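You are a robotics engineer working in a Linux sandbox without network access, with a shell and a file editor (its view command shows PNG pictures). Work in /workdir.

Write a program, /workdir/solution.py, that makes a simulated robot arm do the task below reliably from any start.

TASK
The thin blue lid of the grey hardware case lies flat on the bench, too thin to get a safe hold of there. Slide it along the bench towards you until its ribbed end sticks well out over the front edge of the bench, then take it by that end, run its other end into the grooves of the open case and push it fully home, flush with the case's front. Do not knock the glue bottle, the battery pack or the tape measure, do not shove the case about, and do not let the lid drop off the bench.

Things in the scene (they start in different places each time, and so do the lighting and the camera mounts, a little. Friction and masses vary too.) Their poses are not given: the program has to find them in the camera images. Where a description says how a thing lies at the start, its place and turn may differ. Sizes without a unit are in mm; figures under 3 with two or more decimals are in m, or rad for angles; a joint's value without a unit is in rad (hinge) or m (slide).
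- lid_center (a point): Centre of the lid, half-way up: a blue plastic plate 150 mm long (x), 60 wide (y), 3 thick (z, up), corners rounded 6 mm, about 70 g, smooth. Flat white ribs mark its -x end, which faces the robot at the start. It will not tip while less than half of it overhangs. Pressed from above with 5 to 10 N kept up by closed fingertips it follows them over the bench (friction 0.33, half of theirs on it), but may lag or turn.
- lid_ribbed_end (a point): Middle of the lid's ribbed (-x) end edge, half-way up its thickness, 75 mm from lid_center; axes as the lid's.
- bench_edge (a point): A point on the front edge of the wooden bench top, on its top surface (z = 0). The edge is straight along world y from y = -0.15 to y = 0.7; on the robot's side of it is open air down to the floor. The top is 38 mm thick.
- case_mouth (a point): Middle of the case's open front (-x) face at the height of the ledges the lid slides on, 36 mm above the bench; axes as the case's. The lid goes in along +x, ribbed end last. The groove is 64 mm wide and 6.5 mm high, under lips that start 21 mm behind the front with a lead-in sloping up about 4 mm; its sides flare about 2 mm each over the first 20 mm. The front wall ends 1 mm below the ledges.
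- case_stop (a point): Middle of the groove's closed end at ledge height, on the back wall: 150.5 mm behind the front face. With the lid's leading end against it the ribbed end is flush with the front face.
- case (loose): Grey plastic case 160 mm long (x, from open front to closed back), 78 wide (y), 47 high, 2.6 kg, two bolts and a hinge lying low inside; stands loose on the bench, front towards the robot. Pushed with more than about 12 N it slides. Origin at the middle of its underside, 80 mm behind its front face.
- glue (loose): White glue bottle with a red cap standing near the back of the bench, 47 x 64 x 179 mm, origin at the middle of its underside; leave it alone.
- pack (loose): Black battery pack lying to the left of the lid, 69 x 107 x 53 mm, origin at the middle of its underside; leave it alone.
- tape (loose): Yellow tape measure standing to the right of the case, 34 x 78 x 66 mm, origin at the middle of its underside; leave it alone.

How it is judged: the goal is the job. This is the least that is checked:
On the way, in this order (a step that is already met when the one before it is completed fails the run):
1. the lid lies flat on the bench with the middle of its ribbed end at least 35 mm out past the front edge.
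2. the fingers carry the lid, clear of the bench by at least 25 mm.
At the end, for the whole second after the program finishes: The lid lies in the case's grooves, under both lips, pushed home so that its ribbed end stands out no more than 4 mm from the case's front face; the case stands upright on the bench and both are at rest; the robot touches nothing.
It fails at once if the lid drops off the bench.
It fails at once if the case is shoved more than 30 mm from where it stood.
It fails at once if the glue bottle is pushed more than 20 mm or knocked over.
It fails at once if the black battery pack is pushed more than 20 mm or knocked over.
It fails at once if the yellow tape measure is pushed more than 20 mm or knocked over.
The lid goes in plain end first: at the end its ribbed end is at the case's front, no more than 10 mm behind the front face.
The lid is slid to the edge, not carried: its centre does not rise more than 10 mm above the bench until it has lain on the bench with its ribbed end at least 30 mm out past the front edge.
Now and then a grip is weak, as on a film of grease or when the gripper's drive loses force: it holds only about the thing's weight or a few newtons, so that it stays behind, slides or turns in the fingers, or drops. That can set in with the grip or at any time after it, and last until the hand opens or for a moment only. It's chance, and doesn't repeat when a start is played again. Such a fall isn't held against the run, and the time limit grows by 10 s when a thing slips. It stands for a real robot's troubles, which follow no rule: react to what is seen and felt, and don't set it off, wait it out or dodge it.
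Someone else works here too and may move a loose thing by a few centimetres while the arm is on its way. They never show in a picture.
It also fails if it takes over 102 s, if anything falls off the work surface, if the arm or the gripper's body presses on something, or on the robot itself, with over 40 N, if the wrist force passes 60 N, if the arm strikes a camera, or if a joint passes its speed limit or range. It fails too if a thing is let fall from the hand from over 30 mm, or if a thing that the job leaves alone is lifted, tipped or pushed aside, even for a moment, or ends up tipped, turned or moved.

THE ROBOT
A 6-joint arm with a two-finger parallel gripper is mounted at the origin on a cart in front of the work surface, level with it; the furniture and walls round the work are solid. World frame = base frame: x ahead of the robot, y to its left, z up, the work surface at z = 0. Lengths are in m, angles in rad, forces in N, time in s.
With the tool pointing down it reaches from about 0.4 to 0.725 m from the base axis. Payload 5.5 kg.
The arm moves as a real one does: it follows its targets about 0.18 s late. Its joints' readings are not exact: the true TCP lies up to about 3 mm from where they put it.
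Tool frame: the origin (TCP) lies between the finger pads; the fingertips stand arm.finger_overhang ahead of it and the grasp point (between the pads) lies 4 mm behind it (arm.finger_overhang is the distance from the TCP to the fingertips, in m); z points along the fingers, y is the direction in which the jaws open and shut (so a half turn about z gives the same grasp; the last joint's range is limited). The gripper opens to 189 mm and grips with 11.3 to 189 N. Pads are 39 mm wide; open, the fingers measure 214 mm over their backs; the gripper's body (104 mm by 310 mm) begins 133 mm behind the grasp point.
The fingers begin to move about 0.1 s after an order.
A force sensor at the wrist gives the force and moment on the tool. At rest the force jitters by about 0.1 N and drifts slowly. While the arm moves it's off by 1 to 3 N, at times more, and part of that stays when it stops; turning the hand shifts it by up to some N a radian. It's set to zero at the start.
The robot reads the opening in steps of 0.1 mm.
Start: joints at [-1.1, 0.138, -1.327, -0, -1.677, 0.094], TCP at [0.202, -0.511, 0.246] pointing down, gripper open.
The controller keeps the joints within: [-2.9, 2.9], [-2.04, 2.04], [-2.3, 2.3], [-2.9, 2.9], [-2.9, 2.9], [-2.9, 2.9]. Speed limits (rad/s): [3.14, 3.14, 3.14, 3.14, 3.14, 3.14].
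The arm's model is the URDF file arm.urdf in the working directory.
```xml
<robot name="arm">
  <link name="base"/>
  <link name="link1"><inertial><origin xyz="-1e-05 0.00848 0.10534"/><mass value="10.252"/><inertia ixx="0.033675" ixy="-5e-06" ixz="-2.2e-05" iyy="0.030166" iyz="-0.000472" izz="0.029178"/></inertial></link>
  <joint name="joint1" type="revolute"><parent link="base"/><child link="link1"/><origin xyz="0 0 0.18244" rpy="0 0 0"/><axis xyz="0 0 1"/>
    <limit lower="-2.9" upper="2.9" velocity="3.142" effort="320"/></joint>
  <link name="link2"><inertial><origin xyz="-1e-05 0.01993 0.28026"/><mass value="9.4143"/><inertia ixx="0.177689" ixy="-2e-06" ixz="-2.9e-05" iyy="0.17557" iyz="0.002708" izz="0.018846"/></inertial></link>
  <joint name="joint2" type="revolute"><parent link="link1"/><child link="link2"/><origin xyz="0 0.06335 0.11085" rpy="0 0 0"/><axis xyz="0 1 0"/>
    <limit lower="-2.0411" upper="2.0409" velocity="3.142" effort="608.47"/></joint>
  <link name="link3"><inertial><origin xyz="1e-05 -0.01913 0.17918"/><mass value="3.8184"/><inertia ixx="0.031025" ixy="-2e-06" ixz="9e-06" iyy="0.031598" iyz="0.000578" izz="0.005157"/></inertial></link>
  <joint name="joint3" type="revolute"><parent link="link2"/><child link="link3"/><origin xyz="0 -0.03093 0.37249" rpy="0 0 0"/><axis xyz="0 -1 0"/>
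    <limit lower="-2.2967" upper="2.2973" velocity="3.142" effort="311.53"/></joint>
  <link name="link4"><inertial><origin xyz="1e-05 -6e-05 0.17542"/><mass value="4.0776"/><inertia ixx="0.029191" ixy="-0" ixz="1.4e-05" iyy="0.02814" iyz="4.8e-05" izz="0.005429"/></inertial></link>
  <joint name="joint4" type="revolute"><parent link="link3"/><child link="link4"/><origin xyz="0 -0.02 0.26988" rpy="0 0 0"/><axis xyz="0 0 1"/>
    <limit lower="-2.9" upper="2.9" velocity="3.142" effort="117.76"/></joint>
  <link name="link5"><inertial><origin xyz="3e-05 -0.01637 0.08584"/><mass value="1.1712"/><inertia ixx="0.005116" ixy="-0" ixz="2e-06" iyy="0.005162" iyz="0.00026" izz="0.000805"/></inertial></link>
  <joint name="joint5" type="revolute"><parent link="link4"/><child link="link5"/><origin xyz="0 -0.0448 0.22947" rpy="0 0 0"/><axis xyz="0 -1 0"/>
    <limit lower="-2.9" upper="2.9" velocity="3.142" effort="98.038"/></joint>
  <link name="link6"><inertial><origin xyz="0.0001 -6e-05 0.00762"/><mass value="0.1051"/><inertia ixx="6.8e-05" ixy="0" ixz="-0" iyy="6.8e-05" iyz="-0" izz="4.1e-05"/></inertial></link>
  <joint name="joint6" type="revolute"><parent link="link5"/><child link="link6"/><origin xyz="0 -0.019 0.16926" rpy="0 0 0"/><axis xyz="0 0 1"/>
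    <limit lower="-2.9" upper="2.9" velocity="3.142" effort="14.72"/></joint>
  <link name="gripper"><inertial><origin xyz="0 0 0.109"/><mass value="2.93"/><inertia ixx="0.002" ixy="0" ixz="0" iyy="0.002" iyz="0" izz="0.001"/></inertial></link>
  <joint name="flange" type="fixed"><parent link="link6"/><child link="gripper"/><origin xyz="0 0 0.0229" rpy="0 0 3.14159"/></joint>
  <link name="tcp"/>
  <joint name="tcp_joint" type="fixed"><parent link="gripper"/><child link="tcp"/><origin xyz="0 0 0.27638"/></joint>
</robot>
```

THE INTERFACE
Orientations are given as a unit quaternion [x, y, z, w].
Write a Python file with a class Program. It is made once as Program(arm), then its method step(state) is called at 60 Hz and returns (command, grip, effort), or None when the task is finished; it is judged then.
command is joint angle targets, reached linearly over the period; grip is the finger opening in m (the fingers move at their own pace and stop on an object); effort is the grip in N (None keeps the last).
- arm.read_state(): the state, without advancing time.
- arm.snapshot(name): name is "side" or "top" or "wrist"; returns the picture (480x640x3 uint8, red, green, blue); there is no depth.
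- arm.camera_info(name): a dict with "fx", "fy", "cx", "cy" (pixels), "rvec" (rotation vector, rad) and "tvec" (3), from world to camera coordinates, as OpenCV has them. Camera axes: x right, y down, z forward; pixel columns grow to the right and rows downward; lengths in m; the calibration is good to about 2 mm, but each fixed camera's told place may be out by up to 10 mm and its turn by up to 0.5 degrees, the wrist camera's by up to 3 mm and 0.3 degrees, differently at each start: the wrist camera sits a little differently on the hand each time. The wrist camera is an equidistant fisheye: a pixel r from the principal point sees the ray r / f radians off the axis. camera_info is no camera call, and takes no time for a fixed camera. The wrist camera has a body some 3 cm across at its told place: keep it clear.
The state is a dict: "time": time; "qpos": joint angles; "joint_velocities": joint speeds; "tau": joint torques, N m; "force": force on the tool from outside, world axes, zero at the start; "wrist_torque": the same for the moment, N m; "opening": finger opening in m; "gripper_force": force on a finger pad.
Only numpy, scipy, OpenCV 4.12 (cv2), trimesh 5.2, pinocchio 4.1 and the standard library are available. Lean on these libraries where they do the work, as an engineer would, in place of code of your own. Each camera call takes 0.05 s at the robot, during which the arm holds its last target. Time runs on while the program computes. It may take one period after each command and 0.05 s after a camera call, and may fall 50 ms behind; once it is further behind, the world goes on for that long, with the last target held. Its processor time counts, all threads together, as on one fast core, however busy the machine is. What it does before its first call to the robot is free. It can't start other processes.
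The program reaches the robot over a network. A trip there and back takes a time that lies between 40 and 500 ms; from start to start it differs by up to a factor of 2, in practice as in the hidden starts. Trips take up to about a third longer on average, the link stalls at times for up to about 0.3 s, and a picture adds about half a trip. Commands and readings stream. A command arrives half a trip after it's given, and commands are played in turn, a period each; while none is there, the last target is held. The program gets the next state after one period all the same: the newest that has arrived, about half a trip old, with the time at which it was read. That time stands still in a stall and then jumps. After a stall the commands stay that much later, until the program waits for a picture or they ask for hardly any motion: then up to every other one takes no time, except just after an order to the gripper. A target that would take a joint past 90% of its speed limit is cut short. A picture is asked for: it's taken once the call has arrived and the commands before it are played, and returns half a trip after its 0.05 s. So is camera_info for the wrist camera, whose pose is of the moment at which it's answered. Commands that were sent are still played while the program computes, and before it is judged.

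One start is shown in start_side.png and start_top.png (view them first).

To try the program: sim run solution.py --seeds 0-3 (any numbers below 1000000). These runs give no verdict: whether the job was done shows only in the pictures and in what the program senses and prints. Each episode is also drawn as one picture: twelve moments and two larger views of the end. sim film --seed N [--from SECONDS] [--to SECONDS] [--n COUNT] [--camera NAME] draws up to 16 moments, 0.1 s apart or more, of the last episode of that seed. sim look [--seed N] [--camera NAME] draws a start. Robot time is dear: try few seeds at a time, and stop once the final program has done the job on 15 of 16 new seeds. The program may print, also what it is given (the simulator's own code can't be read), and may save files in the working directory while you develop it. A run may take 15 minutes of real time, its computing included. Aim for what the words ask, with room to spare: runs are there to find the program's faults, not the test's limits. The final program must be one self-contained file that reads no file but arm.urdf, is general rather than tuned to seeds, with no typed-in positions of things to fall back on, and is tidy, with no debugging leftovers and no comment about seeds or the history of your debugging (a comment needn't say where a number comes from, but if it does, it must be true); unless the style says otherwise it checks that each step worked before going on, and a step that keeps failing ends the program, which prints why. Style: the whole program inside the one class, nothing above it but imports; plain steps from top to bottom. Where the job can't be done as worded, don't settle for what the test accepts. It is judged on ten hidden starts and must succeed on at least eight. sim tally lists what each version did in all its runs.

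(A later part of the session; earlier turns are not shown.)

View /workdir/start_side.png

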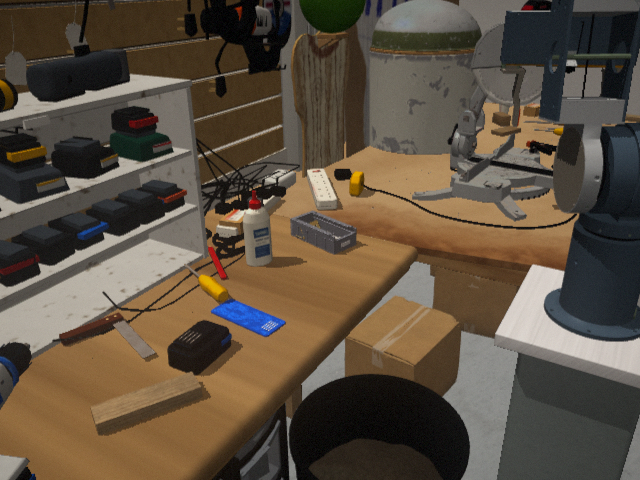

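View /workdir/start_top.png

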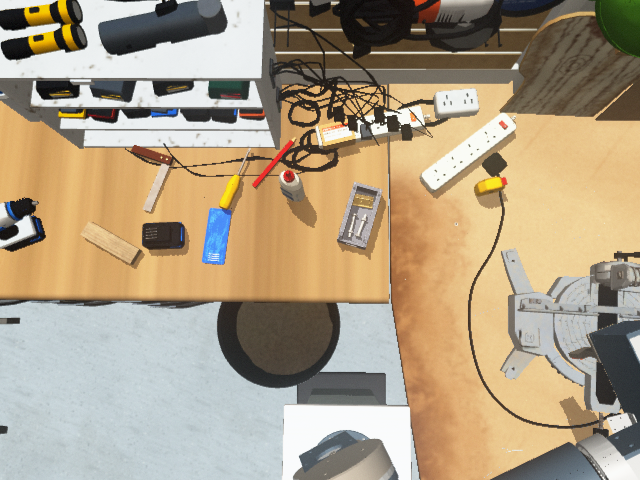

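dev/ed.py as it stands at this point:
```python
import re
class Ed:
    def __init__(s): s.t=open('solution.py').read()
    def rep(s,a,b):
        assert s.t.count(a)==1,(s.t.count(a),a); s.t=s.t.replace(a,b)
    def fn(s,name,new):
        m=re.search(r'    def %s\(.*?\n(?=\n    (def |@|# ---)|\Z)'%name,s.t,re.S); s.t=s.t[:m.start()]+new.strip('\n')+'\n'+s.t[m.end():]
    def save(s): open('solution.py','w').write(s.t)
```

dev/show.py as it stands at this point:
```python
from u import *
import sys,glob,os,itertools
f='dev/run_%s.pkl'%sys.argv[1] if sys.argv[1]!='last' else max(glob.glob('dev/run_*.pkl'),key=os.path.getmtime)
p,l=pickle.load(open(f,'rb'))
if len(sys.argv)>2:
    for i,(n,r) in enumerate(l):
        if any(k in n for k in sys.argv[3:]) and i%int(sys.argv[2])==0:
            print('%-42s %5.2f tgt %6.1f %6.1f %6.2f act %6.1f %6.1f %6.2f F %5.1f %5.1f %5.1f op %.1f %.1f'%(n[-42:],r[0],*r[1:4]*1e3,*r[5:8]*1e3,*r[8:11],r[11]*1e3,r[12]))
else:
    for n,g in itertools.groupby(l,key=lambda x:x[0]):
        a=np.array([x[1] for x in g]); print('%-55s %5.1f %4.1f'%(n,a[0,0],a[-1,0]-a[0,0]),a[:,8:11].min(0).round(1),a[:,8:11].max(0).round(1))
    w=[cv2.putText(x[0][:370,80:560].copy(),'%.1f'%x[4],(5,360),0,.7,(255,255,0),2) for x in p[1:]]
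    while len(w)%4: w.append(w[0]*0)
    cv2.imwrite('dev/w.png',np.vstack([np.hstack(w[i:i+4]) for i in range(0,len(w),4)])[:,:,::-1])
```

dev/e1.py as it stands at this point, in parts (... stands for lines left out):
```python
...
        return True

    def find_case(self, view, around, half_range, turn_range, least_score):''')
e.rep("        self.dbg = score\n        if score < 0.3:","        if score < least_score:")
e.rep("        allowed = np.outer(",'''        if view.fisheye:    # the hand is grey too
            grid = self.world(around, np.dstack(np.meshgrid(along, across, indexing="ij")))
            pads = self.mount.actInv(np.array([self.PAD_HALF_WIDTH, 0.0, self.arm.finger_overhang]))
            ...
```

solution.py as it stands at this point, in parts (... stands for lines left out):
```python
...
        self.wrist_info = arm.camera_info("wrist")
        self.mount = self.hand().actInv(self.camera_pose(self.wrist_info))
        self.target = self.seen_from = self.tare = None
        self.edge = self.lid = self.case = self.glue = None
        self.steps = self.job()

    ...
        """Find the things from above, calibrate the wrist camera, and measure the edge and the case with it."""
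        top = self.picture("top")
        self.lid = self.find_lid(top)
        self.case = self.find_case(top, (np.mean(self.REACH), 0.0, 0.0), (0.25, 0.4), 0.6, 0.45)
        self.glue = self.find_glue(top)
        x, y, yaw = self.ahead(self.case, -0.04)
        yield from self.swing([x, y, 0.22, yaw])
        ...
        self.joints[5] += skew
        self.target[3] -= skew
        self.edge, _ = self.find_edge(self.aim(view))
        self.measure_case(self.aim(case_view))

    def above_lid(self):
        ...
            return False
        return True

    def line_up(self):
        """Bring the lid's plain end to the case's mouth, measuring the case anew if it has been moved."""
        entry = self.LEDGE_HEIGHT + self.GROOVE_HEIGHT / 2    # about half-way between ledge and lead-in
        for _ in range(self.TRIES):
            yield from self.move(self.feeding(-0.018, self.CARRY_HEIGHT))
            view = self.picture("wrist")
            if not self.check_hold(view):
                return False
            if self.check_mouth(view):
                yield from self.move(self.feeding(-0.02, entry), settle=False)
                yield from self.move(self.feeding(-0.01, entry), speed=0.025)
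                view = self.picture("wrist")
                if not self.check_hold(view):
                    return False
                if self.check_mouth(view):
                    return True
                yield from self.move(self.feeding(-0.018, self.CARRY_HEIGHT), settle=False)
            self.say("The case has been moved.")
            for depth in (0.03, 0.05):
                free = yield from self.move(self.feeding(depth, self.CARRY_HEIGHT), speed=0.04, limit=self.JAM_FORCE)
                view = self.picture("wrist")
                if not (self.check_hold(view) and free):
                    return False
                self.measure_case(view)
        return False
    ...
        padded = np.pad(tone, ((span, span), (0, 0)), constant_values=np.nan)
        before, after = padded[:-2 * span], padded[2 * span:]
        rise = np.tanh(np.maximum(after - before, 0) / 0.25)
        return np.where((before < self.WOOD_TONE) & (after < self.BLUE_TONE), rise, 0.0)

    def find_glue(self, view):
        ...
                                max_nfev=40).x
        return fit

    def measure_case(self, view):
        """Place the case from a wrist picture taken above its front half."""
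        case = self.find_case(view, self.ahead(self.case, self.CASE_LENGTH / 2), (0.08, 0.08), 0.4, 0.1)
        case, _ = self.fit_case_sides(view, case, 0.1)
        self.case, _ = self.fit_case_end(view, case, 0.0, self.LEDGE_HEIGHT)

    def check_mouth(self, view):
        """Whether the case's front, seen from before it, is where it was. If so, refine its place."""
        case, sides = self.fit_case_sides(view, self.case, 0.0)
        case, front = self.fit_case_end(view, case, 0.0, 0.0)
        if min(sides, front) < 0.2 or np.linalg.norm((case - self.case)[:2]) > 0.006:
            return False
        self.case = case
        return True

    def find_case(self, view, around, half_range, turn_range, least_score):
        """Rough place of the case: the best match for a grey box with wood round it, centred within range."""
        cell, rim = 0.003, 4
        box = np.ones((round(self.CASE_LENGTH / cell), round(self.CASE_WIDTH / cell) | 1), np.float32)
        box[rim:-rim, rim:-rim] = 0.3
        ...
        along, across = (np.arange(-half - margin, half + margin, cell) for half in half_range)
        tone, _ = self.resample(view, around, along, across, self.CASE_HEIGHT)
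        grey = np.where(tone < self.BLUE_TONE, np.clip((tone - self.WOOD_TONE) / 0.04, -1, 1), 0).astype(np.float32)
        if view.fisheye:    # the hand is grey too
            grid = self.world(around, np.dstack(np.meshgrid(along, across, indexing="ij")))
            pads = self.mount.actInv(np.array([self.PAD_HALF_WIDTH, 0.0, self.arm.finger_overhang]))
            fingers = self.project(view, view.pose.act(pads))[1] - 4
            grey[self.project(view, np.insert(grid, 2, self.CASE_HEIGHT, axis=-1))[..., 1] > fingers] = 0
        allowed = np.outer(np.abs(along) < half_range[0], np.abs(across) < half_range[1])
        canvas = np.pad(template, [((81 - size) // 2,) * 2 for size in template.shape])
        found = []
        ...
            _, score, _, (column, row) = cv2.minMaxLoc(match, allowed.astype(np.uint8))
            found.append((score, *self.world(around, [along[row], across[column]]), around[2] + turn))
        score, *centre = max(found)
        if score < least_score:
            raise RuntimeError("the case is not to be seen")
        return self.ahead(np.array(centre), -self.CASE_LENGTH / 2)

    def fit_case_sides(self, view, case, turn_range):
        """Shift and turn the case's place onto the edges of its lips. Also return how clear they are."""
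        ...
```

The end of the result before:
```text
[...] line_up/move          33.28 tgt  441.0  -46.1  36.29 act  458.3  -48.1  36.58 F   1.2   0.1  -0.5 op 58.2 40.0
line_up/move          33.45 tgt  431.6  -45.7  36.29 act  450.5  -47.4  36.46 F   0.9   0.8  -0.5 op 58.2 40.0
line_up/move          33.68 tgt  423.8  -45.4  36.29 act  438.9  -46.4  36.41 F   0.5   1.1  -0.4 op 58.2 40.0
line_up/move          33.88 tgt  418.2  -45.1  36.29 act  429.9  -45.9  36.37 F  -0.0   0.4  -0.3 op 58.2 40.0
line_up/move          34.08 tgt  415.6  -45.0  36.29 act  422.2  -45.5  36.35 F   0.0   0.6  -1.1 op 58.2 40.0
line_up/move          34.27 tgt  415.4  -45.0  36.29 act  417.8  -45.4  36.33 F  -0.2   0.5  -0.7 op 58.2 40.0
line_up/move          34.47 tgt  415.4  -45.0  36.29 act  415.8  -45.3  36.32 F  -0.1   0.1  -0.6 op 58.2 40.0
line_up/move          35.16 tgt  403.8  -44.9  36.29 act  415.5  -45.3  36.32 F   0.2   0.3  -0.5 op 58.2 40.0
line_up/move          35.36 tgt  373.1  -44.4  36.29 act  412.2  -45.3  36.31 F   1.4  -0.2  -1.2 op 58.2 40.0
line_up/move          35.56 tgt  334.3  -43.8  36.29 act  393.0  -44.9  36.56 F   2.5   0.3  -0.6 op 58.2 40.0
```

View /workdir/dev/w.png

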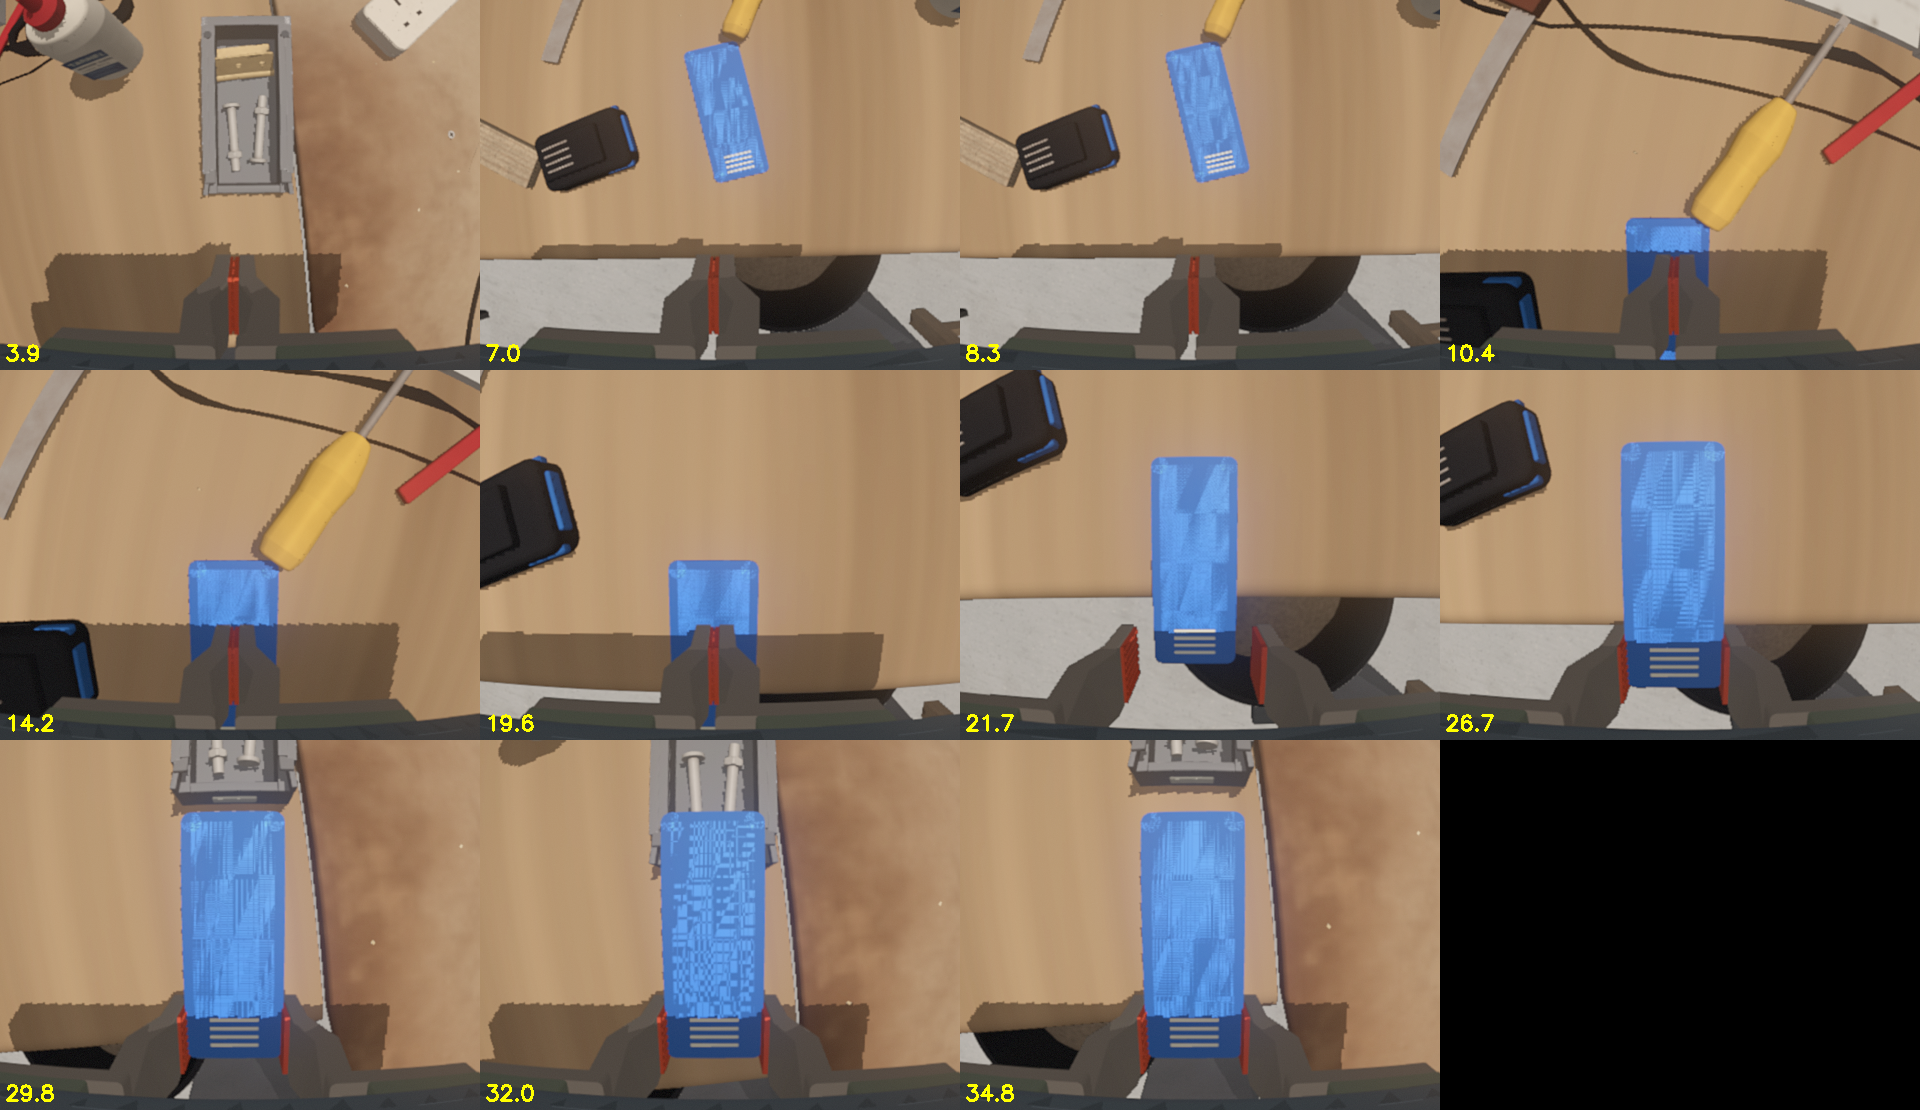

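```bash
cd /workdir; cat > dev/e4.py <<'E'
from ed import Ed
e=Ed()
e.rep("        self.case = self.find_case(top, (np.mean(self.REACH), 0.0, 0.0), (0.25, 0.4), 0.6, 0.45)\n","        self.case = self.case_from_top = self.find_case(top, (np.mean(self.REACH), 0.0, 0.0), (0.2, 0.4), 0.6)\n")
e.rep("self.measure_case(self.aim(case_view))","self.case = self.find_case(self.aim(case_view), self.case)")
e.rep("self.edge = self.lid = self.case = self.glue = None","self.edge = self.lid = self.case = self.case_from_top = self.glue = None")
e.fn('line_up','''
    def line_up(self):
        """Bring the lid's plain end to the case's mouth, following the case if it has been moved."""
        entry = self.LEDGE_HEIGHT + self.GROOVE_HEIGHT / 2    # about half-way between ledge and lead-in
        for _ in range(self.TRIES):
            yield from self.move(self.feeding(-0.018, self.CARRY_HEIGHT))
            view = self.picture("wrist")
            if not self.check_hold(view):
                return False
            if self.check_mouth(view):
                yield from self.move(self.feeding(-0.02, entry), settle=False)
                yield from self.move(self.feeding(-0.013, entry), speed=0.025)
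                view = self.picture("wrist")
                if not self.check_hold(view):
                    return False
                if self.check_mouth(view):
                    return True
                yield from self.move(self.feeding(-0.018, self.CARRY_HEIGHT), settle=False)
            self.say("The case has been moved.")
            yield from self.move([self.edge, self.case[1] + 0.25, self.target[2], 0.0])    # out of the top view
            self.case = self.find_case(self.picture("top"), self.case, (0.08, 0.08)) + self.top_error
        return False
''')
e.rep("self.case = self.case_from_top = self.find_case","self.case = self.find_case")
e.rep("self.case_from_top = self.glue","self.top_error = self.glue")
e.rep("        self.case = self.find_case(self.aim(case_view), self.case)\n",'''        case = self.find_case(self.aim(case_view), self.case)
        errors = [case - self.case, self.find_lid(view) - self.lid]
        case_moved = np.linalg.norm(errors[0][:2]) > np.linalg.norm(errors[1][:2]) + 0.01
        self.case, self.top_error = case, errors[int(case_moved)]
''')
a=e.t.index("    def measure_case"); b=e.t.index("    def check_mouth"); e.t=e.t[:a]+e.t[b:]
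a=e.t.index("        if view.fisheye:    # the hand"); b=e.t.index("        allowed = np.outer("); e.t=e.t[:a]+e.t[b:]
e.rep('''    def find_case(self, view, around, half_range, turn_range, least_score):
        """Rough place of the case: the best match for a grey box with wood round it, centred within range."""
''','''    def find_case(self, view, guess, half_range=(0.06, 0.06), turn_range=0.4):
        """The best match for a grey box with wood round it, within range of a guess, fitted to its edges."""
        around = self.ahead(guess, self.CASE_LENGTH / 2)
''')
e.rep("if score < least_score:","self.dbg = score\n        if score < 0.4:")
e.rep("        return self.ahead(np.array(centre), -self.CASE_LENGTH / 2)\n",'''        case, _ = self.fit_case_sides(view, self.ahead(centre, -self.CASE_LENGTH / 2), 0.06)
        sees_front_face = self.local(case, view.pose.translation[:2])[0] < 0
        return self.fit_case_end(view, case, 0.0, 0.0 if sees_front_face else self.LEDGE_HEIGHT)[0]
''')
e.rep("(before < self.WOOD_TONE) & (after","(before < 0) & (after")
e.rep("if min(sides, front) < 0.2 or np.linalg.norm((case - self.case)[:2]) > 0.006:","if sides < 0.45 or front < 0.12 or np.linalg.norm((case - self.case)[:2]) > 0.0085:")
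e.save()
E
python3 dev/e4.py; sim run dev/wrap.py --seeds 1; python3 dev/show.py last | tail -n +10; python3 dev/show.py last 12 feed_in push_home | cut -c1-20,42-
```

View /workdir/dev/w.png

```text
seed 1: ran (61.37 s, 0.86 s of it while the program computed)
  peaks (forces smoothed over 0.04 s; joint_speed as a share of its limit): {'wrist_N': 10.46, 'joint_speed': 0.3}
  printed:
    id 40790
       0.3 fit_lid [0.5691 0.3525 0.2257] 
       0.3 fit_case_sides [ 0.5731 -0.048  -0.13    0.4524] 
       0.3 fit_case_end [ 0.5769 -0.0485 -0.13    0.34  ] 
       0.3 find_case [ 0.5769 -0.0485 -0.13  ] 
       0.3 find_glue [0.7308 0.0672] 
       7.1 find_edge [0.4131 0.014 ] 
       7.1 find_edge [0.4131 0.    ] 
       7.1 fit_case_sides [ 0.5873 -0.0614 -0.122   0.6586] 
       7.1 fit_case_end [ 0.5851 -0.0611 -0.122   0.4588] 
       7.1 find_case [ 0.5851 -0.0611 -0.122 ] 
       7.1 fit_lid [0.5767 0.3412 0.228 ] 
       8.1 fit_lid [0.5767 0.3417 0.2324] 
       8.1 yaw_clear_of_glue [0.2324] 
       10.4 fit_lid [0.5766 0.3418 0.2281] 
       14.1 fit_lid [0.5755 0.3419 0.2268] 
       19.5 fit_lid [0.4368 0.3444 0.0008] 
       21.5 fit_lid [0.4367 0.3443 0.0021] 
     21.5 s  The ribbed end overhangs by 51 mm.
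       26.5 fit_lid [0.4622 0.3441 0.0059 0.0532 0.0523] 
       26.5 see_held_lid [0.0008 0.0017] 
       29.7 fit_lid [ 0.4929 -0.0496 -0.1209  0.0542  0.0519] 
       29.7 see_held_lid [-0.0003  0.002 ] 
       29.7 fit_case_sides [ 0.5851 -0.0615 -0.122   0.9   ] 
       29.7 fit_case_end [ 0.5859 -0.0616 -0.122   0.425 ] 
       31.6 fit_lid [ 0.4985 -0.0508 -0.1223  0.0395  0.0372] 
       31.6 see_held_lid [-0.0003  0.002 ] 
       31.6 fit_case_sides [ 0.5859 -0.0616 -0.122   0.8375] 
       31.6 fit_case_end [ 0.5859 -0.0616 -0.122   0.4648] 
       35.0 see_lid_in_case [0.0505 1.    ] [-0.0275  0.0285]
       35.0 fit_case_sides [ 0.5859 -0.0616 -0.12    0.7387] 
       39.6 see_lid_in_case [0.1163 1.    ] [-0.0281  0.0283]
       39.6 fit_case_sides [ 0.5858 -0.0618 -0.12    0.6688] 
     39.6 s  The lid jams or slips.
     39.6 s  The lid is 116 mm into the grooves.
       40.5 see_lid_in_case [0.116 1.   ] [-0.0279  0.0284]
       51.5 fit_case_sides [ 0.5858 -0.0618 -0.122   0.5061] 
       51.5 fit_case_end [ 0.5968 -0.0632 -0.122   0.4078] 
       51.5 see_lid_in_case [0.1446 1.    ] [-0.0275  0.0281]
     51.5 s  The ribbed end stands 5.4 mm out of the case.
       59.8 fit_case_sides [ 0.5968 -0.063  -0.124   0.5236] 
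       59.8 fit_case_end [ 0.597  -0.063  -0.124   0.4137] 
       59.8 see_lid_in_case [0.15 1.  ] [-0.0273  0.0281]
     59.8 s  The ribbed end stands -0.0 mm out of the case.
     59.8 s  The lid is home.
    herr 0.0007893897687983979 jerr 0.014000000000000054 mount [ 0.0868  0.0063 -0.2362]
seed 1 drawn, picture: /workdir/pics/film_20_1.png
1 run
pick_up/wait_for_fingers/wait                            23.7  0.6 [ 0.2 -0.1 -0.3] [0.9 1.1 0.5]
pick_up/move                                             24.4  1.8 [-1.3 -1.  -3.1] [2.  1.8 0.3]
line_up/move                                             26.2  5.1 [-1.7 -1.6 -2.2] [2.4 2.5 1.6]
feed_in/move                                             31.4  6.8 [-8.2 -0.4 -1.5] [0.9 3.8 5.2]
feed_in/move/move                                        38.1  1.1 [-9.2 -0.  -6. ] [2.3 3.4 7.1]
push_home/wait_for_fingers/wait                          39.3  1.0 [ 0.   0.4 -0.8] [0.5 0.9 0.5]
push_home/move                                           40.3  1.4 [-1.8 -0.5 -0.6] [2.7 1.7 2.2]
push_home/wait_for_fingers/wait                          41.7  0.8 [-0.2  0.3 -0.4] [0.5 0.9 0.6]
push_home/move                                           42.5  2.2 [-1.3 -0.3 -0.8] [1.1 1.1 1.6]
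push_home/mean_force                                     44.7  0.1 [-0.1  0.1 -0.8] [ 0.3  0.5 -0.3]
push_home/creep                                          44.9  4.0 [-0.7 -0.1 -0.8] [0.6 1.1 0.7]
push_home/move                                           48.9  4.0 [-2.1 -0.6 -2.7] [2.6 1.7 3.7]
push_home/wait_for_fingers/wait                          52.8  0.6 [-0.2  0.4  0. ] [0.3 0.9 0.6]
push_home/move                                           53.5  1.5 [-2.1 -0.5 -1.2] [0.9 1.3 0.9]
push_home/mean_force                                     55.0  0.1 [-0.1  0.7 -0.5] [0.2 1.1 0.2]
push_home/creep                                          55.1  2.1 [-4.3  0.7 -0.5] [0.4 2.2 2. ]
push_home/move                                           57.2  2.3 [-7.5 -0.7 -5.2] [2.1 1.9 4.3]
                                                         59.6  0.0 [0.4 0.7 0.2] [0.4 0.7 0.2]
feed_in/move          31.35 tgt  436.3  -42.8  21.54 act  436.3  -42.6  21.48 F   0.1   0.4  -0.6 op 58.2 40.0
feed_in/move          31.82 tgt  437.2  -42.9  21.52 act  436.3  -43.0  21.55 F  -0.2   0.3  -0.7 op 58.2 40.0
feed_in/move          32.02 tgt  439.4  -43.1  21.47 act  436.5  -43.0  21.47 F   0.0   0.6  -1.0 op 58.2 40.0
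feed_in/move          32.22 tgt  443.0  -43.6  21.38 act  437.9  -43.2  21.57 F  -0.5   0.3  -0.8 op 58.2 40.0
feed_in/move          32.41 tgt  447.7  -44.1  21.27 act  440.6  -43.6  21.49 F  -0.1   1.1  -0.8 op 58.2 40.0
feed_in/move          32.61 tgt  453.3  -44.8  21.13 act  444.5  -44.0  21.39 F  -0.1   0.3  -0.8 op 58.2 40.0
feed_in/move          32.82 tgt  459.5  -45.6  20.98 act  449.6  -44.7  21.26 F   0.3   1.1  -1.0 op 58.2 40.0
feed_in/move          33.02 tgt  466.2  -46.4  20.82 act  455.3  -45.3  21.12 F  -0.6   0.5  -0.2 op 58.2 40.0
feed_in/move          33.22 tgt  472.9  -47.2  20.66 act  461.6  -46.1  20.98 F  -0.1   0.5  -0.3 op 58.2 40.0
feed_in/move          33.41 tgt  479.3  -48.0  20.51 act  468.0  -46.9  20.82 F  -0.1   0.5  -1.2 op 58.2 40.0
feed_in/move          33.61 tgt  485.3  -48.8  20.37 act  474.6  -47.7  20.67 F  -0.3   0.6  -0.5 op 58.2 40.0
feed_in/move          33.82 tgt  490.4  -49.4  20.24 act  481.2  -48.5  20.51 F   0.6   0.8  -1.0 op 58.2 40.0
feed_in/move          34.02 tgt  494.4  -49.9  20.15 act  487.0  -49.2  20.38 F   0.3   0.1  -1.1 op 58.2 40.0
feed_in/move          34.20 tgt  497.2  -50.2  20.08 act  491.5  -49.8  20.27 F  -0.1   0.4  -0.9 op 58.2 40.0
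feed_in/move          34.42 tgt  498.6  -50.4  20.04 act  495.6  -50.2  20.17 F  -0.2   0.6  -1.1 op 58.2 40.0
feed_in/move          34.61 tgt  498.8  -50.4  20.04 act  498.1  -50.5  20.11 F   0.1   0.4  -0.4 op 58.2 40.0
feed_in/move          35.07 tgt  498.9  -50.4  20.04 act  499.4  -50.7  20.10 F   0.6   0.4  -0.6 op 58.2 40.0
feed_in/move          35.27 tgt  499.6  -50.5  20.04 act  499.0  -50.7  20.07 F   0.2   0.7  -0.5 op 58.2 40.0
feed_in/move          35.45 tgt  501.2  -50.7  20.04 act  498.9  -50.6  19.90 F  -0.6   0.4  -0.2 op 58.2 40.0
feed_in/move          35.67 tgt  503.7  -51.0  20.04 act  500.4  -50.4  20.09 F   0.3   0.7  -0.4 op 58.2 40.0
feed_in/move          35.88 tgt  506.9  -51.4  20.04 act  502.1  -50.8  20.04 F  -0.2   0.8  -0.5 op 58.2 40.0
feed_in/move          36.06 tgt  510.9  -51.9  20.04 act  504.6  -51.1  20.03 F   0.1   0.5  -0.7 op 58.2 40.0
feed_in/move          36.25 tgt  515.6  -52.5  20.04 act  507.8  -51.5  20.03 F  -0.4   0.7  -0.8 op 58.2 40.0
feed_in/move          36.47 tgt  521.0  -53.2  20.04 act  512.4  -52.0  20.03 F  -0.2   0.0  -0.5 op 58.2 40.0
feed_in/move          36.67 tgt  526.9  -53.9  20.04 act  517.5  -52.6  20.03 F   0.1   0.1  -0.4 op 58.2 40.0
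feed_in/move          36.88 tgt  533.3  -54.7  20.04 act  523.0  -53.3  20.03 F  -0.0   0.3  -0.5 op 58.2 40.0
feed_in/move          37.08 tgt  540.0  -55.5  20.04 act  529.1  -54.1  20.03 F   0.2   0.3  -0.4 op 58.2 40.0
feed_in/move          37.27 tgt  547.0  -56.4  20.04 act  535.6  -54.9  20.03 F   0.0   0.7  -0.4 op 58.2 40.0
feed_in/move          37.48 tgt  554.1  -57.3  20.04 act  542.4  -55.7  20.03 F   0.5   0.5  -0.5 op 58.2 40.0
feed_in/move          37.67 tgt  561.3  -58.2  20.04 act  549.0  -56.6  20.03 F   0.2   0.6  -0.9 op 58.2 40.0
feed_in/move          37.87 tgt  568.5  -59.1  20.04 act  556.0  -57.4  20.04 F  -0.1   0.3  -0.9 op 58.2 40.0
feed_in/move          38.08 tgt  575.5  -60.0  20.04 act  563.5  -58.4  20.04 F  -0.3   0.9  -1.0 op 58.2 40.0
feed_in/move/move     38.26 tgt  576.3  -60.1  20.02 act  568.7  -59.1  19.95 F  -6.1   1.6   4.6 op 58.2 43.4
feed_in/move/move     38.48 tgt  568.0  -59.0  19.95 act  575.5  -60.0  19.96 F  -5.0   1.1   4.4 op 58.2 43.0
feed_in/move/move     38.67 tgt  564.9  -58.6  19.92 act  575.4  -60.0  20.96 F   2.1   0.6  -0.1 op 58.2 40.0
feed_in/move/move     38.87 tgt  564.9  -58.6  19.92 act  568.4  -59.9  20.87 F  -0.2   0.7  -1.6 op 58.2 40.0
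feed_in/move/move     38.92 tgt  564.9  -58.6  19.92 act  567.1  -59.9  20.66 F  -0.4   0.5  -1.0 op 58.2 40.0
feed_in/move/move     39.27 tgt  564.9  -58.6  19.92 act  565.0  -59.1  20.02 F   0.2   0.5  -0.8 op 58.2 40.0
push_home/wait_for_f  39.78 tgt  564.9  -58.6  19.92 act  564.9  -58.5  19.91 F   0.1   0.6  -0.6 op 58.2 40.0
push_home/wait_for_f  39.99 tgt  564.9  -58.6  19.92 act  564.9  -58.5  19.91 F   0.3   0.5   0.4 op 75.7 0.0
push_home/wait_for_f  40.17 tgt  564.9  -58.6  19.92 act  564.9  -58.5  19.92 F   0.2   0.8   0.4 op 78.0 0.0
push_home/move        40.66 tgt  560.1  -58.1  22.01 act  564.9  -58.5  19.92 F   0.3   0.5   0.1 op 78.0 0.0
push_home/move        40.86 tgt  539.9  -55.9  30.76 act  564.2  -58.5  20.28 F   1.0   0.7  -0.1 op 78.0 0.0
push_home/move        41.06 tgt  520.6  -53.9  39.15 act  554.7  -57.2  25.24 F   2.3   1.7   0.0 op 78.0 0.0
push_home/move        41.25 tgt  516.8  -53.5  40.76 act  534.7  -55.1  34.00 F   0.3   0.8   0.3 op 78.0 0.0
push_home/move        41.46 tgt  516.8  -53.5  40.76 act  520.1  -53.6  39.91 F  -0.9   0.2   2.0 op 78.0 0.0
push_home/wait_for_f  41.66 tgt  516.8  -53.5  40.76 act  517.3  -53.4  40.57 F   0.0   0.9  -0.4 op 78.0 0.0
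push_home/wait_for_f  41.86 tgt  516.8  -53.5  40.76 act  516.9  -53.4  40.64 F   0.0   0.3   0.2 op 78.0 0.0
push_home/wait_for_f  42.06 tgt  516.8  -53.5  40.76 act  516.9  -53.4  40.71 F   0.2   0.7   0.1 op 38.2 0.0
push_home/wait_for_f  42.25 tgt  516.8  -53.5  40.76 act  516.8  -53.4  40.73 F   0.2   0.5   0.1 op 1.4 0.0
push_home/move        42.46 tgt  516.8  -53.5  40.76 act  516.8  -53.4  40.75 F   0.3   0.6   0.4 op 0.5 0.0
push_home/move        42.65 tgt  518.2  -53.7  40.83 act  516.8  -53.4  40.76 F   0.2   0.3   0.3 op 0.5 0.0
push_home/move        42.84 tgt  521.9  -54.1  40.99 act  516.8  -53.4  40.75 F   0.3   0.5   0.2 op 0.5 0.0
push_home/move        43.06 tgt  527.4  -54.8  41.23 act  516.0  -53.4  39.28 F  -1.2   0.2  -0.8 op 0.5 0.0
push_home/move        43.24 tgt  534.2  -55.6  41.53 act  521.6  -53.4  40.09 F  -0.3   0.5  -0.1 op 0.5 0.0
push_home/move        43.44 tgt  541.5  -56.5  41.86 act  528.5  -53.6  40.96 F  -0.1   1.1   0.1 op 0.5 0.0
push_home/move        43.64 tgt  548.7  -57.3  42.18 act  535.6  -55.0  41.44 F   0.2   0.4   0.3 op 0.5 0.1
push_home/move        43.86 tgt  554.9  -58.1  42.45 act  543.7  -56.5  41.90 F   0.2   0.4  -0.2 op 0.5 0.1
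push_home/move        44.05 tgt  559.6  -58.6  42.66 act  550.3  -57.4  42.23 F  -0.5   0.7   0.5 op 0.5 0.0
push_home/move        44.26 tgt  562.1  -58.9  42.77 act  556.3  -58.2  42.50 F  -0.3   0.6  -0.2 op 0.5 0.1
push_home/move        44.44 tgt  562.5  -59.0  42.79 act  560.0  -58.6  42.68 F   0.4   0.3  -0.0 op 0.5 0.1
push_home/move        44.65 tgt  562.5  -59.0  42.79 act  562.1  -58.8  42.77 F   0.3   0.5  -0.5 op 0.5 0.1
push_home/creep       44.85 tgt  562.5  -59.0  42.79 act  562.5  -58.9  42.79 F   0.1   0.2  -0.6 op 0.5 0.1
push_home/creep       45.04 tgt  562.9  -59.0  42.79 act  562.5  -58.9  42.79 F   0.1   0.5  -0.5 op 0.5 0.1
push_home/creep       45.26 tgt  563.3  -59.1  42.79 act  562.7  -58.9  42.78 F   0.0   0.4  -0.1 op 0.5 0.1
push_home/creep       45.44 tgt  563.7  -59.1  42.79 act  563.1  -59.0  42.78 F  -0.0   0.4  -0.1 op 0.5 0.1
push_home/creep       45.64 tgt  564.1  -59.2  42.79 act  563.3  -59.0  42.79 F   0.6   0.4  -0.5 op 0.5 0.1
push_home/creep       45.84 tgt  564.5  -59.2  42.79 act  563.8  -59.4  42.83 F  -0.1  -0.1  -0.1 op 0.5 0.1
push_home/creep       46.06 tgt  564.9  -59.3  42.79 act  564.3  -59.4  42.82 F  -0.3   0.5   0.0 op 0.5 0.1
push_home/creep       46.18 tgt  565.3  -59.3  42.79 act  564.6  -59.4  42.82 F  -0.3   0.3  -0.3 op 0.5 0.1
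push_home/creep       46.46 tgt  565.7  -59.4  42.79 act  564.9  -59.6  42.83 F  -0.3   0.8   0.0 op 0.5 0.1
push_home/creep       46.63 tgt  566.1  -59.4  42.79 act  565.2  -59.7  42.83 F  -0.5   0.3  -0.1 op 0.5 0.1
push_home/creep       46.84 tgt  566.5  -59.5  42.79 act  565.7  -59.7  42.83 F  -0.0   0.4   0.0 op 0.5 0.1
push_home/creep       47.06 tgt  566.9  -59.5  42.79 act  566.1  -59.7  42.82 F  -0.2   0.6   0.3 op 0.5 0.1
push_home/creep       47.26 tgt  567.3  -59.6  42.79 act  566.5  -59.7  42.83 F  -0.2   0.5   0.2 op 0.5 0.1
push_home/creep       47.46 tgt  567.7  -59.6  42.79 act  566.9  -59.7  42.82 F  -0.1   0.2   0.6 op 0.5 0.1
push_home/creep       47.64 tgt  568.1  -59.7  42.79 act  567.3  -59.7  42.83 F  -0.1   0.2   0.2 op 0.5 0.1
push_home/creep       47.84 tgt  568.5  -59.7  42.79 act  567.7  -59.7  42.82 F   0.1   1.1   0.4 op 0.5 0.1
push_home/creep       48.05 tgt  568.9  -59.8  42.79 act  568.1  -60.0  42.83 F   0.3   0.3   0.6 op 0.5 0.1
push_home/creep       48.24 tgt  569.3  -59.8  42.79 act  568.5  -60.0  42.82 F   0.2   0.5   0.5 op 0.5 0.1
push_home/creep       48.46 tgt  569.7  -59.9  42.79 act  568.9  -60.1  42.82 F   0.3   0.5   0.5 op 0.5 0.1
push_home/creep       48.66 tgt  570.1  -59.9  42.79 act  569.3  -60.1  42.82 F  -0.1   0.6   0.2 op 0.5 0.1
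push_home/move        48.85 tgt  570.4  -59.9  42.79 act  569.7  -60.1  42.82 F   0.2   0.5   0.5 op 0.5 0.1
push_home/move        49.06 tgt  564.8  -59.3  42.79 act  570.1  -60.1  42.83 F   0.3   0.2   0.6 op 0.5 0.1
push_home/move        49.26 tgt  558.7  -58.5  42.79 act  570.3  -60.1  42.82 F   0.3   0.6   0.3 op 0.5 0.1
push_home/move        49.46 tgt  558.5  -58.5  51.31 act  566.5  -60.0  44.24 F   0.5   0.2   0.0 op 0.5 0.0
push_home/move        49.64 tgt  558.5  -58.5  78.20 act  560.1  -59.5  43.41 F  -0.3  -0.2  -0.1 op 0.5 0.0
push_home/move        49.85 tgt  558.5  -58.5 106.73 act  557.7  -59.5  47.15 F   1.9   0.3  -0.3 op 0.5 0.0
push_home/move        50.02 tgt  558.5  -58.5 118.79 act  555.4  -59.2  64.21 F   0.3   0.8  -0.4 op 0.5 0.0
push_home/move        50.23 tgt  560.0  -58.7 118.79 act  558.1  -58.5  97.05 F   0.6   0.1   0.7 op 0.5 0.0
push_home/move        50.46 tgt  561.5  -58.9 118.79 act  558.7  -58.3 115.93 F  -0.5   0.4   1.6 op 0.5 0.0
push_home/move        50.65 tgt  561.5  -58.9 118.79 act  560.1  -58.4 119.67 F   0.4   0.4   0.6 op 0.5 0.0
push_home/move        50.86 tgt  561.5  -58.9 118.79 act  561.7  -58.4 120.23 F   0.4   0.4   0.2 op 0.5 0.0
push_home/move        51.06 tgt  561.5  -58.9 118.79 act  561.6  -58.4 119.24 F   0.3   0.7   0.2 op 0.5 0.0
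push_home/move        51.59 tgt  561.5  -58.9 118.02 act  561.6  -58.4 118.77 F   0.3   0.6   0.1 op 0.5 0.0
push_home/move        51.77 tgt  560.3  -58.7 100.98 act  561.5  -58.4 118.76 F   0.7   1.0   0.2 op 0.5 0.0
push_home/move        52.00 tgt  558.2  -58.5  71.28 act  563.6  -58.4 117.49 F   1.3   0.1   3.5 op 0.5 0.0
push_home/move        52.17 tgt  556.5  -58.2  47.04 act  562.2  -58.4  99.21 F  -0.4   0.4   1.5 op 0.5 0.0
push_home/move        52.39 tgt  556.2  -58.2  41.66 act  558.5  -58.4  67.00 F   0.6   1.1  -0.1 op 0.5 0.0
push_home/move        52.60 tgt  556.2  -58.2  41.66 act  556.4  -58.3  46.31 F  -0.5  -0.1  -1.2 op 0.5 0.0
push_home/move        52.62 tgt  556.2  -58.2  41.66 act  556.3  -58.3  45.52 F   0.1  -0.3  -1.0 op 0.5 0.0
push_home/wait_for_f  52.98 tgt  556.2  -58.2  41.66 act  556.2  -58.3  41.84 F   0.1   0.6   0.5 op 0.5 0.0
push_home/wait_for_f  53.20 tgt  556.2  -58.2  41.66 act  556.2  -58.3  41.70 F  -0.1   0.8   0.3 op 0.5 0.0
push_home/wait_for_f  53.39 tgt  556.2  -58.2  41.66 act  556.1  -58.3  41.65 F   0.2   0.4   0.1 op 0.5 0.0
push_home/move        53.60 tgt  556.8  -58.3  41.70 act  556.1  -58.3  41.64 F   0.1   0.7   0.0 op 0.5 0.0
push_home/move        53.78 tgt  560.3  -58.7  41.93 act  556.1  -58.3  41.53 F   0.1   0.7   0.4 op 0.5 0.0
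push_home/move        53.99 tgt  565.7  -59.4  42.29 act  555.1  -58.3  39.46 F   0.6   0.9   0.1 op 0.5 0.0
push_home/move        54.17 tgt  570.7  -60.0  42.61 act  557.6  -58.4  39.15 F  -0.3   0.3  -0.0 op 0.5 0.0
push_home/move        54.38 tgt  573.3  -60.3  42.78 act  565.0  -58.4  41.34 F   0.6   0.2   0.5 op 0.5 0.0
push_home/move        54.60 tgt  573.4  -60.3  42.79 act  570.5  -58.5  42.31 F  -0.1   0.2  -0.0 op 0.5 0.0
push_home/move        54.80 tgt  573.4  -60.3  42.79 act  573.0  -59.3  42.63 F   0.5   0.5  -0.4 op 0.5 0.1
push_home/mean_force  54.99 tgt  573.4  -60.3  42.79 act  573.4  -59.9  42.75 F   0.0   1.0   0.0 op 0.5 0.1
push_home/creep       55.19 tgt  573.6  -60.3  42.79 act  573.4  -60.1  42.78 F  -0.0   1.5  -0.2 op 0.5 0.2
push_home/creep       55.40 tgt  574.0  -60.4  42.79 act  573.5  -60.2  42.77 F   0.0   1.1  -0.1 op 0.5 0.2
push_home/creep       55.59 tgt  574.4  -60.4  42.79 act  573.7  -60.2  42.77 F   0.1   1.1   0.0 op 0.5 0.2
push_home/creep       55.80 tgt  574.8  -60.5  42.79 act  574.1  -60.3  42.77 F  -0.1   1.1   0.2 op 0.5 0.1
push_home/creep       55.99 tgt  575.2  -60.5  42.79 act  574.5  -60.7  42.82 F   0.1   1.2   0.0 op 0.5 0.1
push_home/creep       56.19 tgt  575.6  -60.6  42.79 act  574.9  -60.7  42.82 F   0.0   1.3   0.1 op 0.5 0.1
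push_home/creep       56.38 tgt  576.0  -60.6  42.79 act  575.3  -60.7  42.82 F  -0.2   1.1   0.1 op 0.5 0.1
push_home/creep       56.57 tgt  576.4  -60.7  42.79 act  575.6  -60.8  42.82 F   0.1   0.9  -0.4 op 0.5 0.1
push_home/creep       56.79 tgt  576.8  -60.7  42.79 act  576.1  -61.0  42.82 F  -0.0   1.0  -0.1 op 0.5 0.1
push_home/creep       56.99 tgt  577.2  -60.8  42.79 act  576.3  -61.0  42.80 F  -1.2   0.9   0.4 op 0.5 0.7
push_home/creep       57.18 tgt  577.6  -60.8  42.79 act  576.4  -61.0  42.74 F  -3.4   1.2   1.8 op 0.5 1.8
push_home/move        57.40 tgt  574.7  -60.5  42.79 act  576.6  -61.0  42.71 F  -6.2   1.1   3.2 op 0.5 3.2
push_home/move        57.59 tgt  567.1  -59.5  42.79 act  576.6  -61.0  42.68 F  -7.0   1.2   4.0 op 0.5 3.5
push_home/move        57.79 tgt  565.8  -59.4  45.94 act  575.4  -61.0  44.35 F   1.5   0.5   0.9 op 0.5 0.0
push_home/move        57.98 tgt  565.8  -59.4  68.06 act  568.5  -60.9  43.72 F  -0.8   0.7   0.1 op 0.5 0.0
push_home/move        58.18 tgt  565.8  -59.4  98.27 act  565.5  -60.8  48.10 F   0.3   0.4  -0.6 op 0.5 0.0
push_home/move        58.39 tgt  565.8  -59.4 117.38 act  563.4  -60.2  71.84 F   1.1   0.6  -0.0 op 0.5 0.0
push_home/move        58.58 tgt  567.2  -59.5 118.79 act  565.4  -59.7 100.28 F   1.7   0.0   1.2 op 0.5 0.0
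push_home/move        58.79 tgt  571.6  -60.1 118.79 act  566.0  -59.6 116.23 F   0.0   0.6   1.0 op 0.5 0.0
push_home/move        59.00 tgt  572.4  -60.2 118.79 act  569.6  -59.7 120.82 F  -0.1   0.5  -0.0 op 0.5 0.0
push_home/move        59.15 tgt  572.4  -60.2 118.79 act  571.8  -59.7 120.06 F   0.6   0.7   0.0 op 0.5 0.0
push_home/move        59.40 tgt  572.4  -60.2 118.79 act  572.5  -59.7 119.09 F   0.2   0.7   0.1 op 0.5 0.0
```

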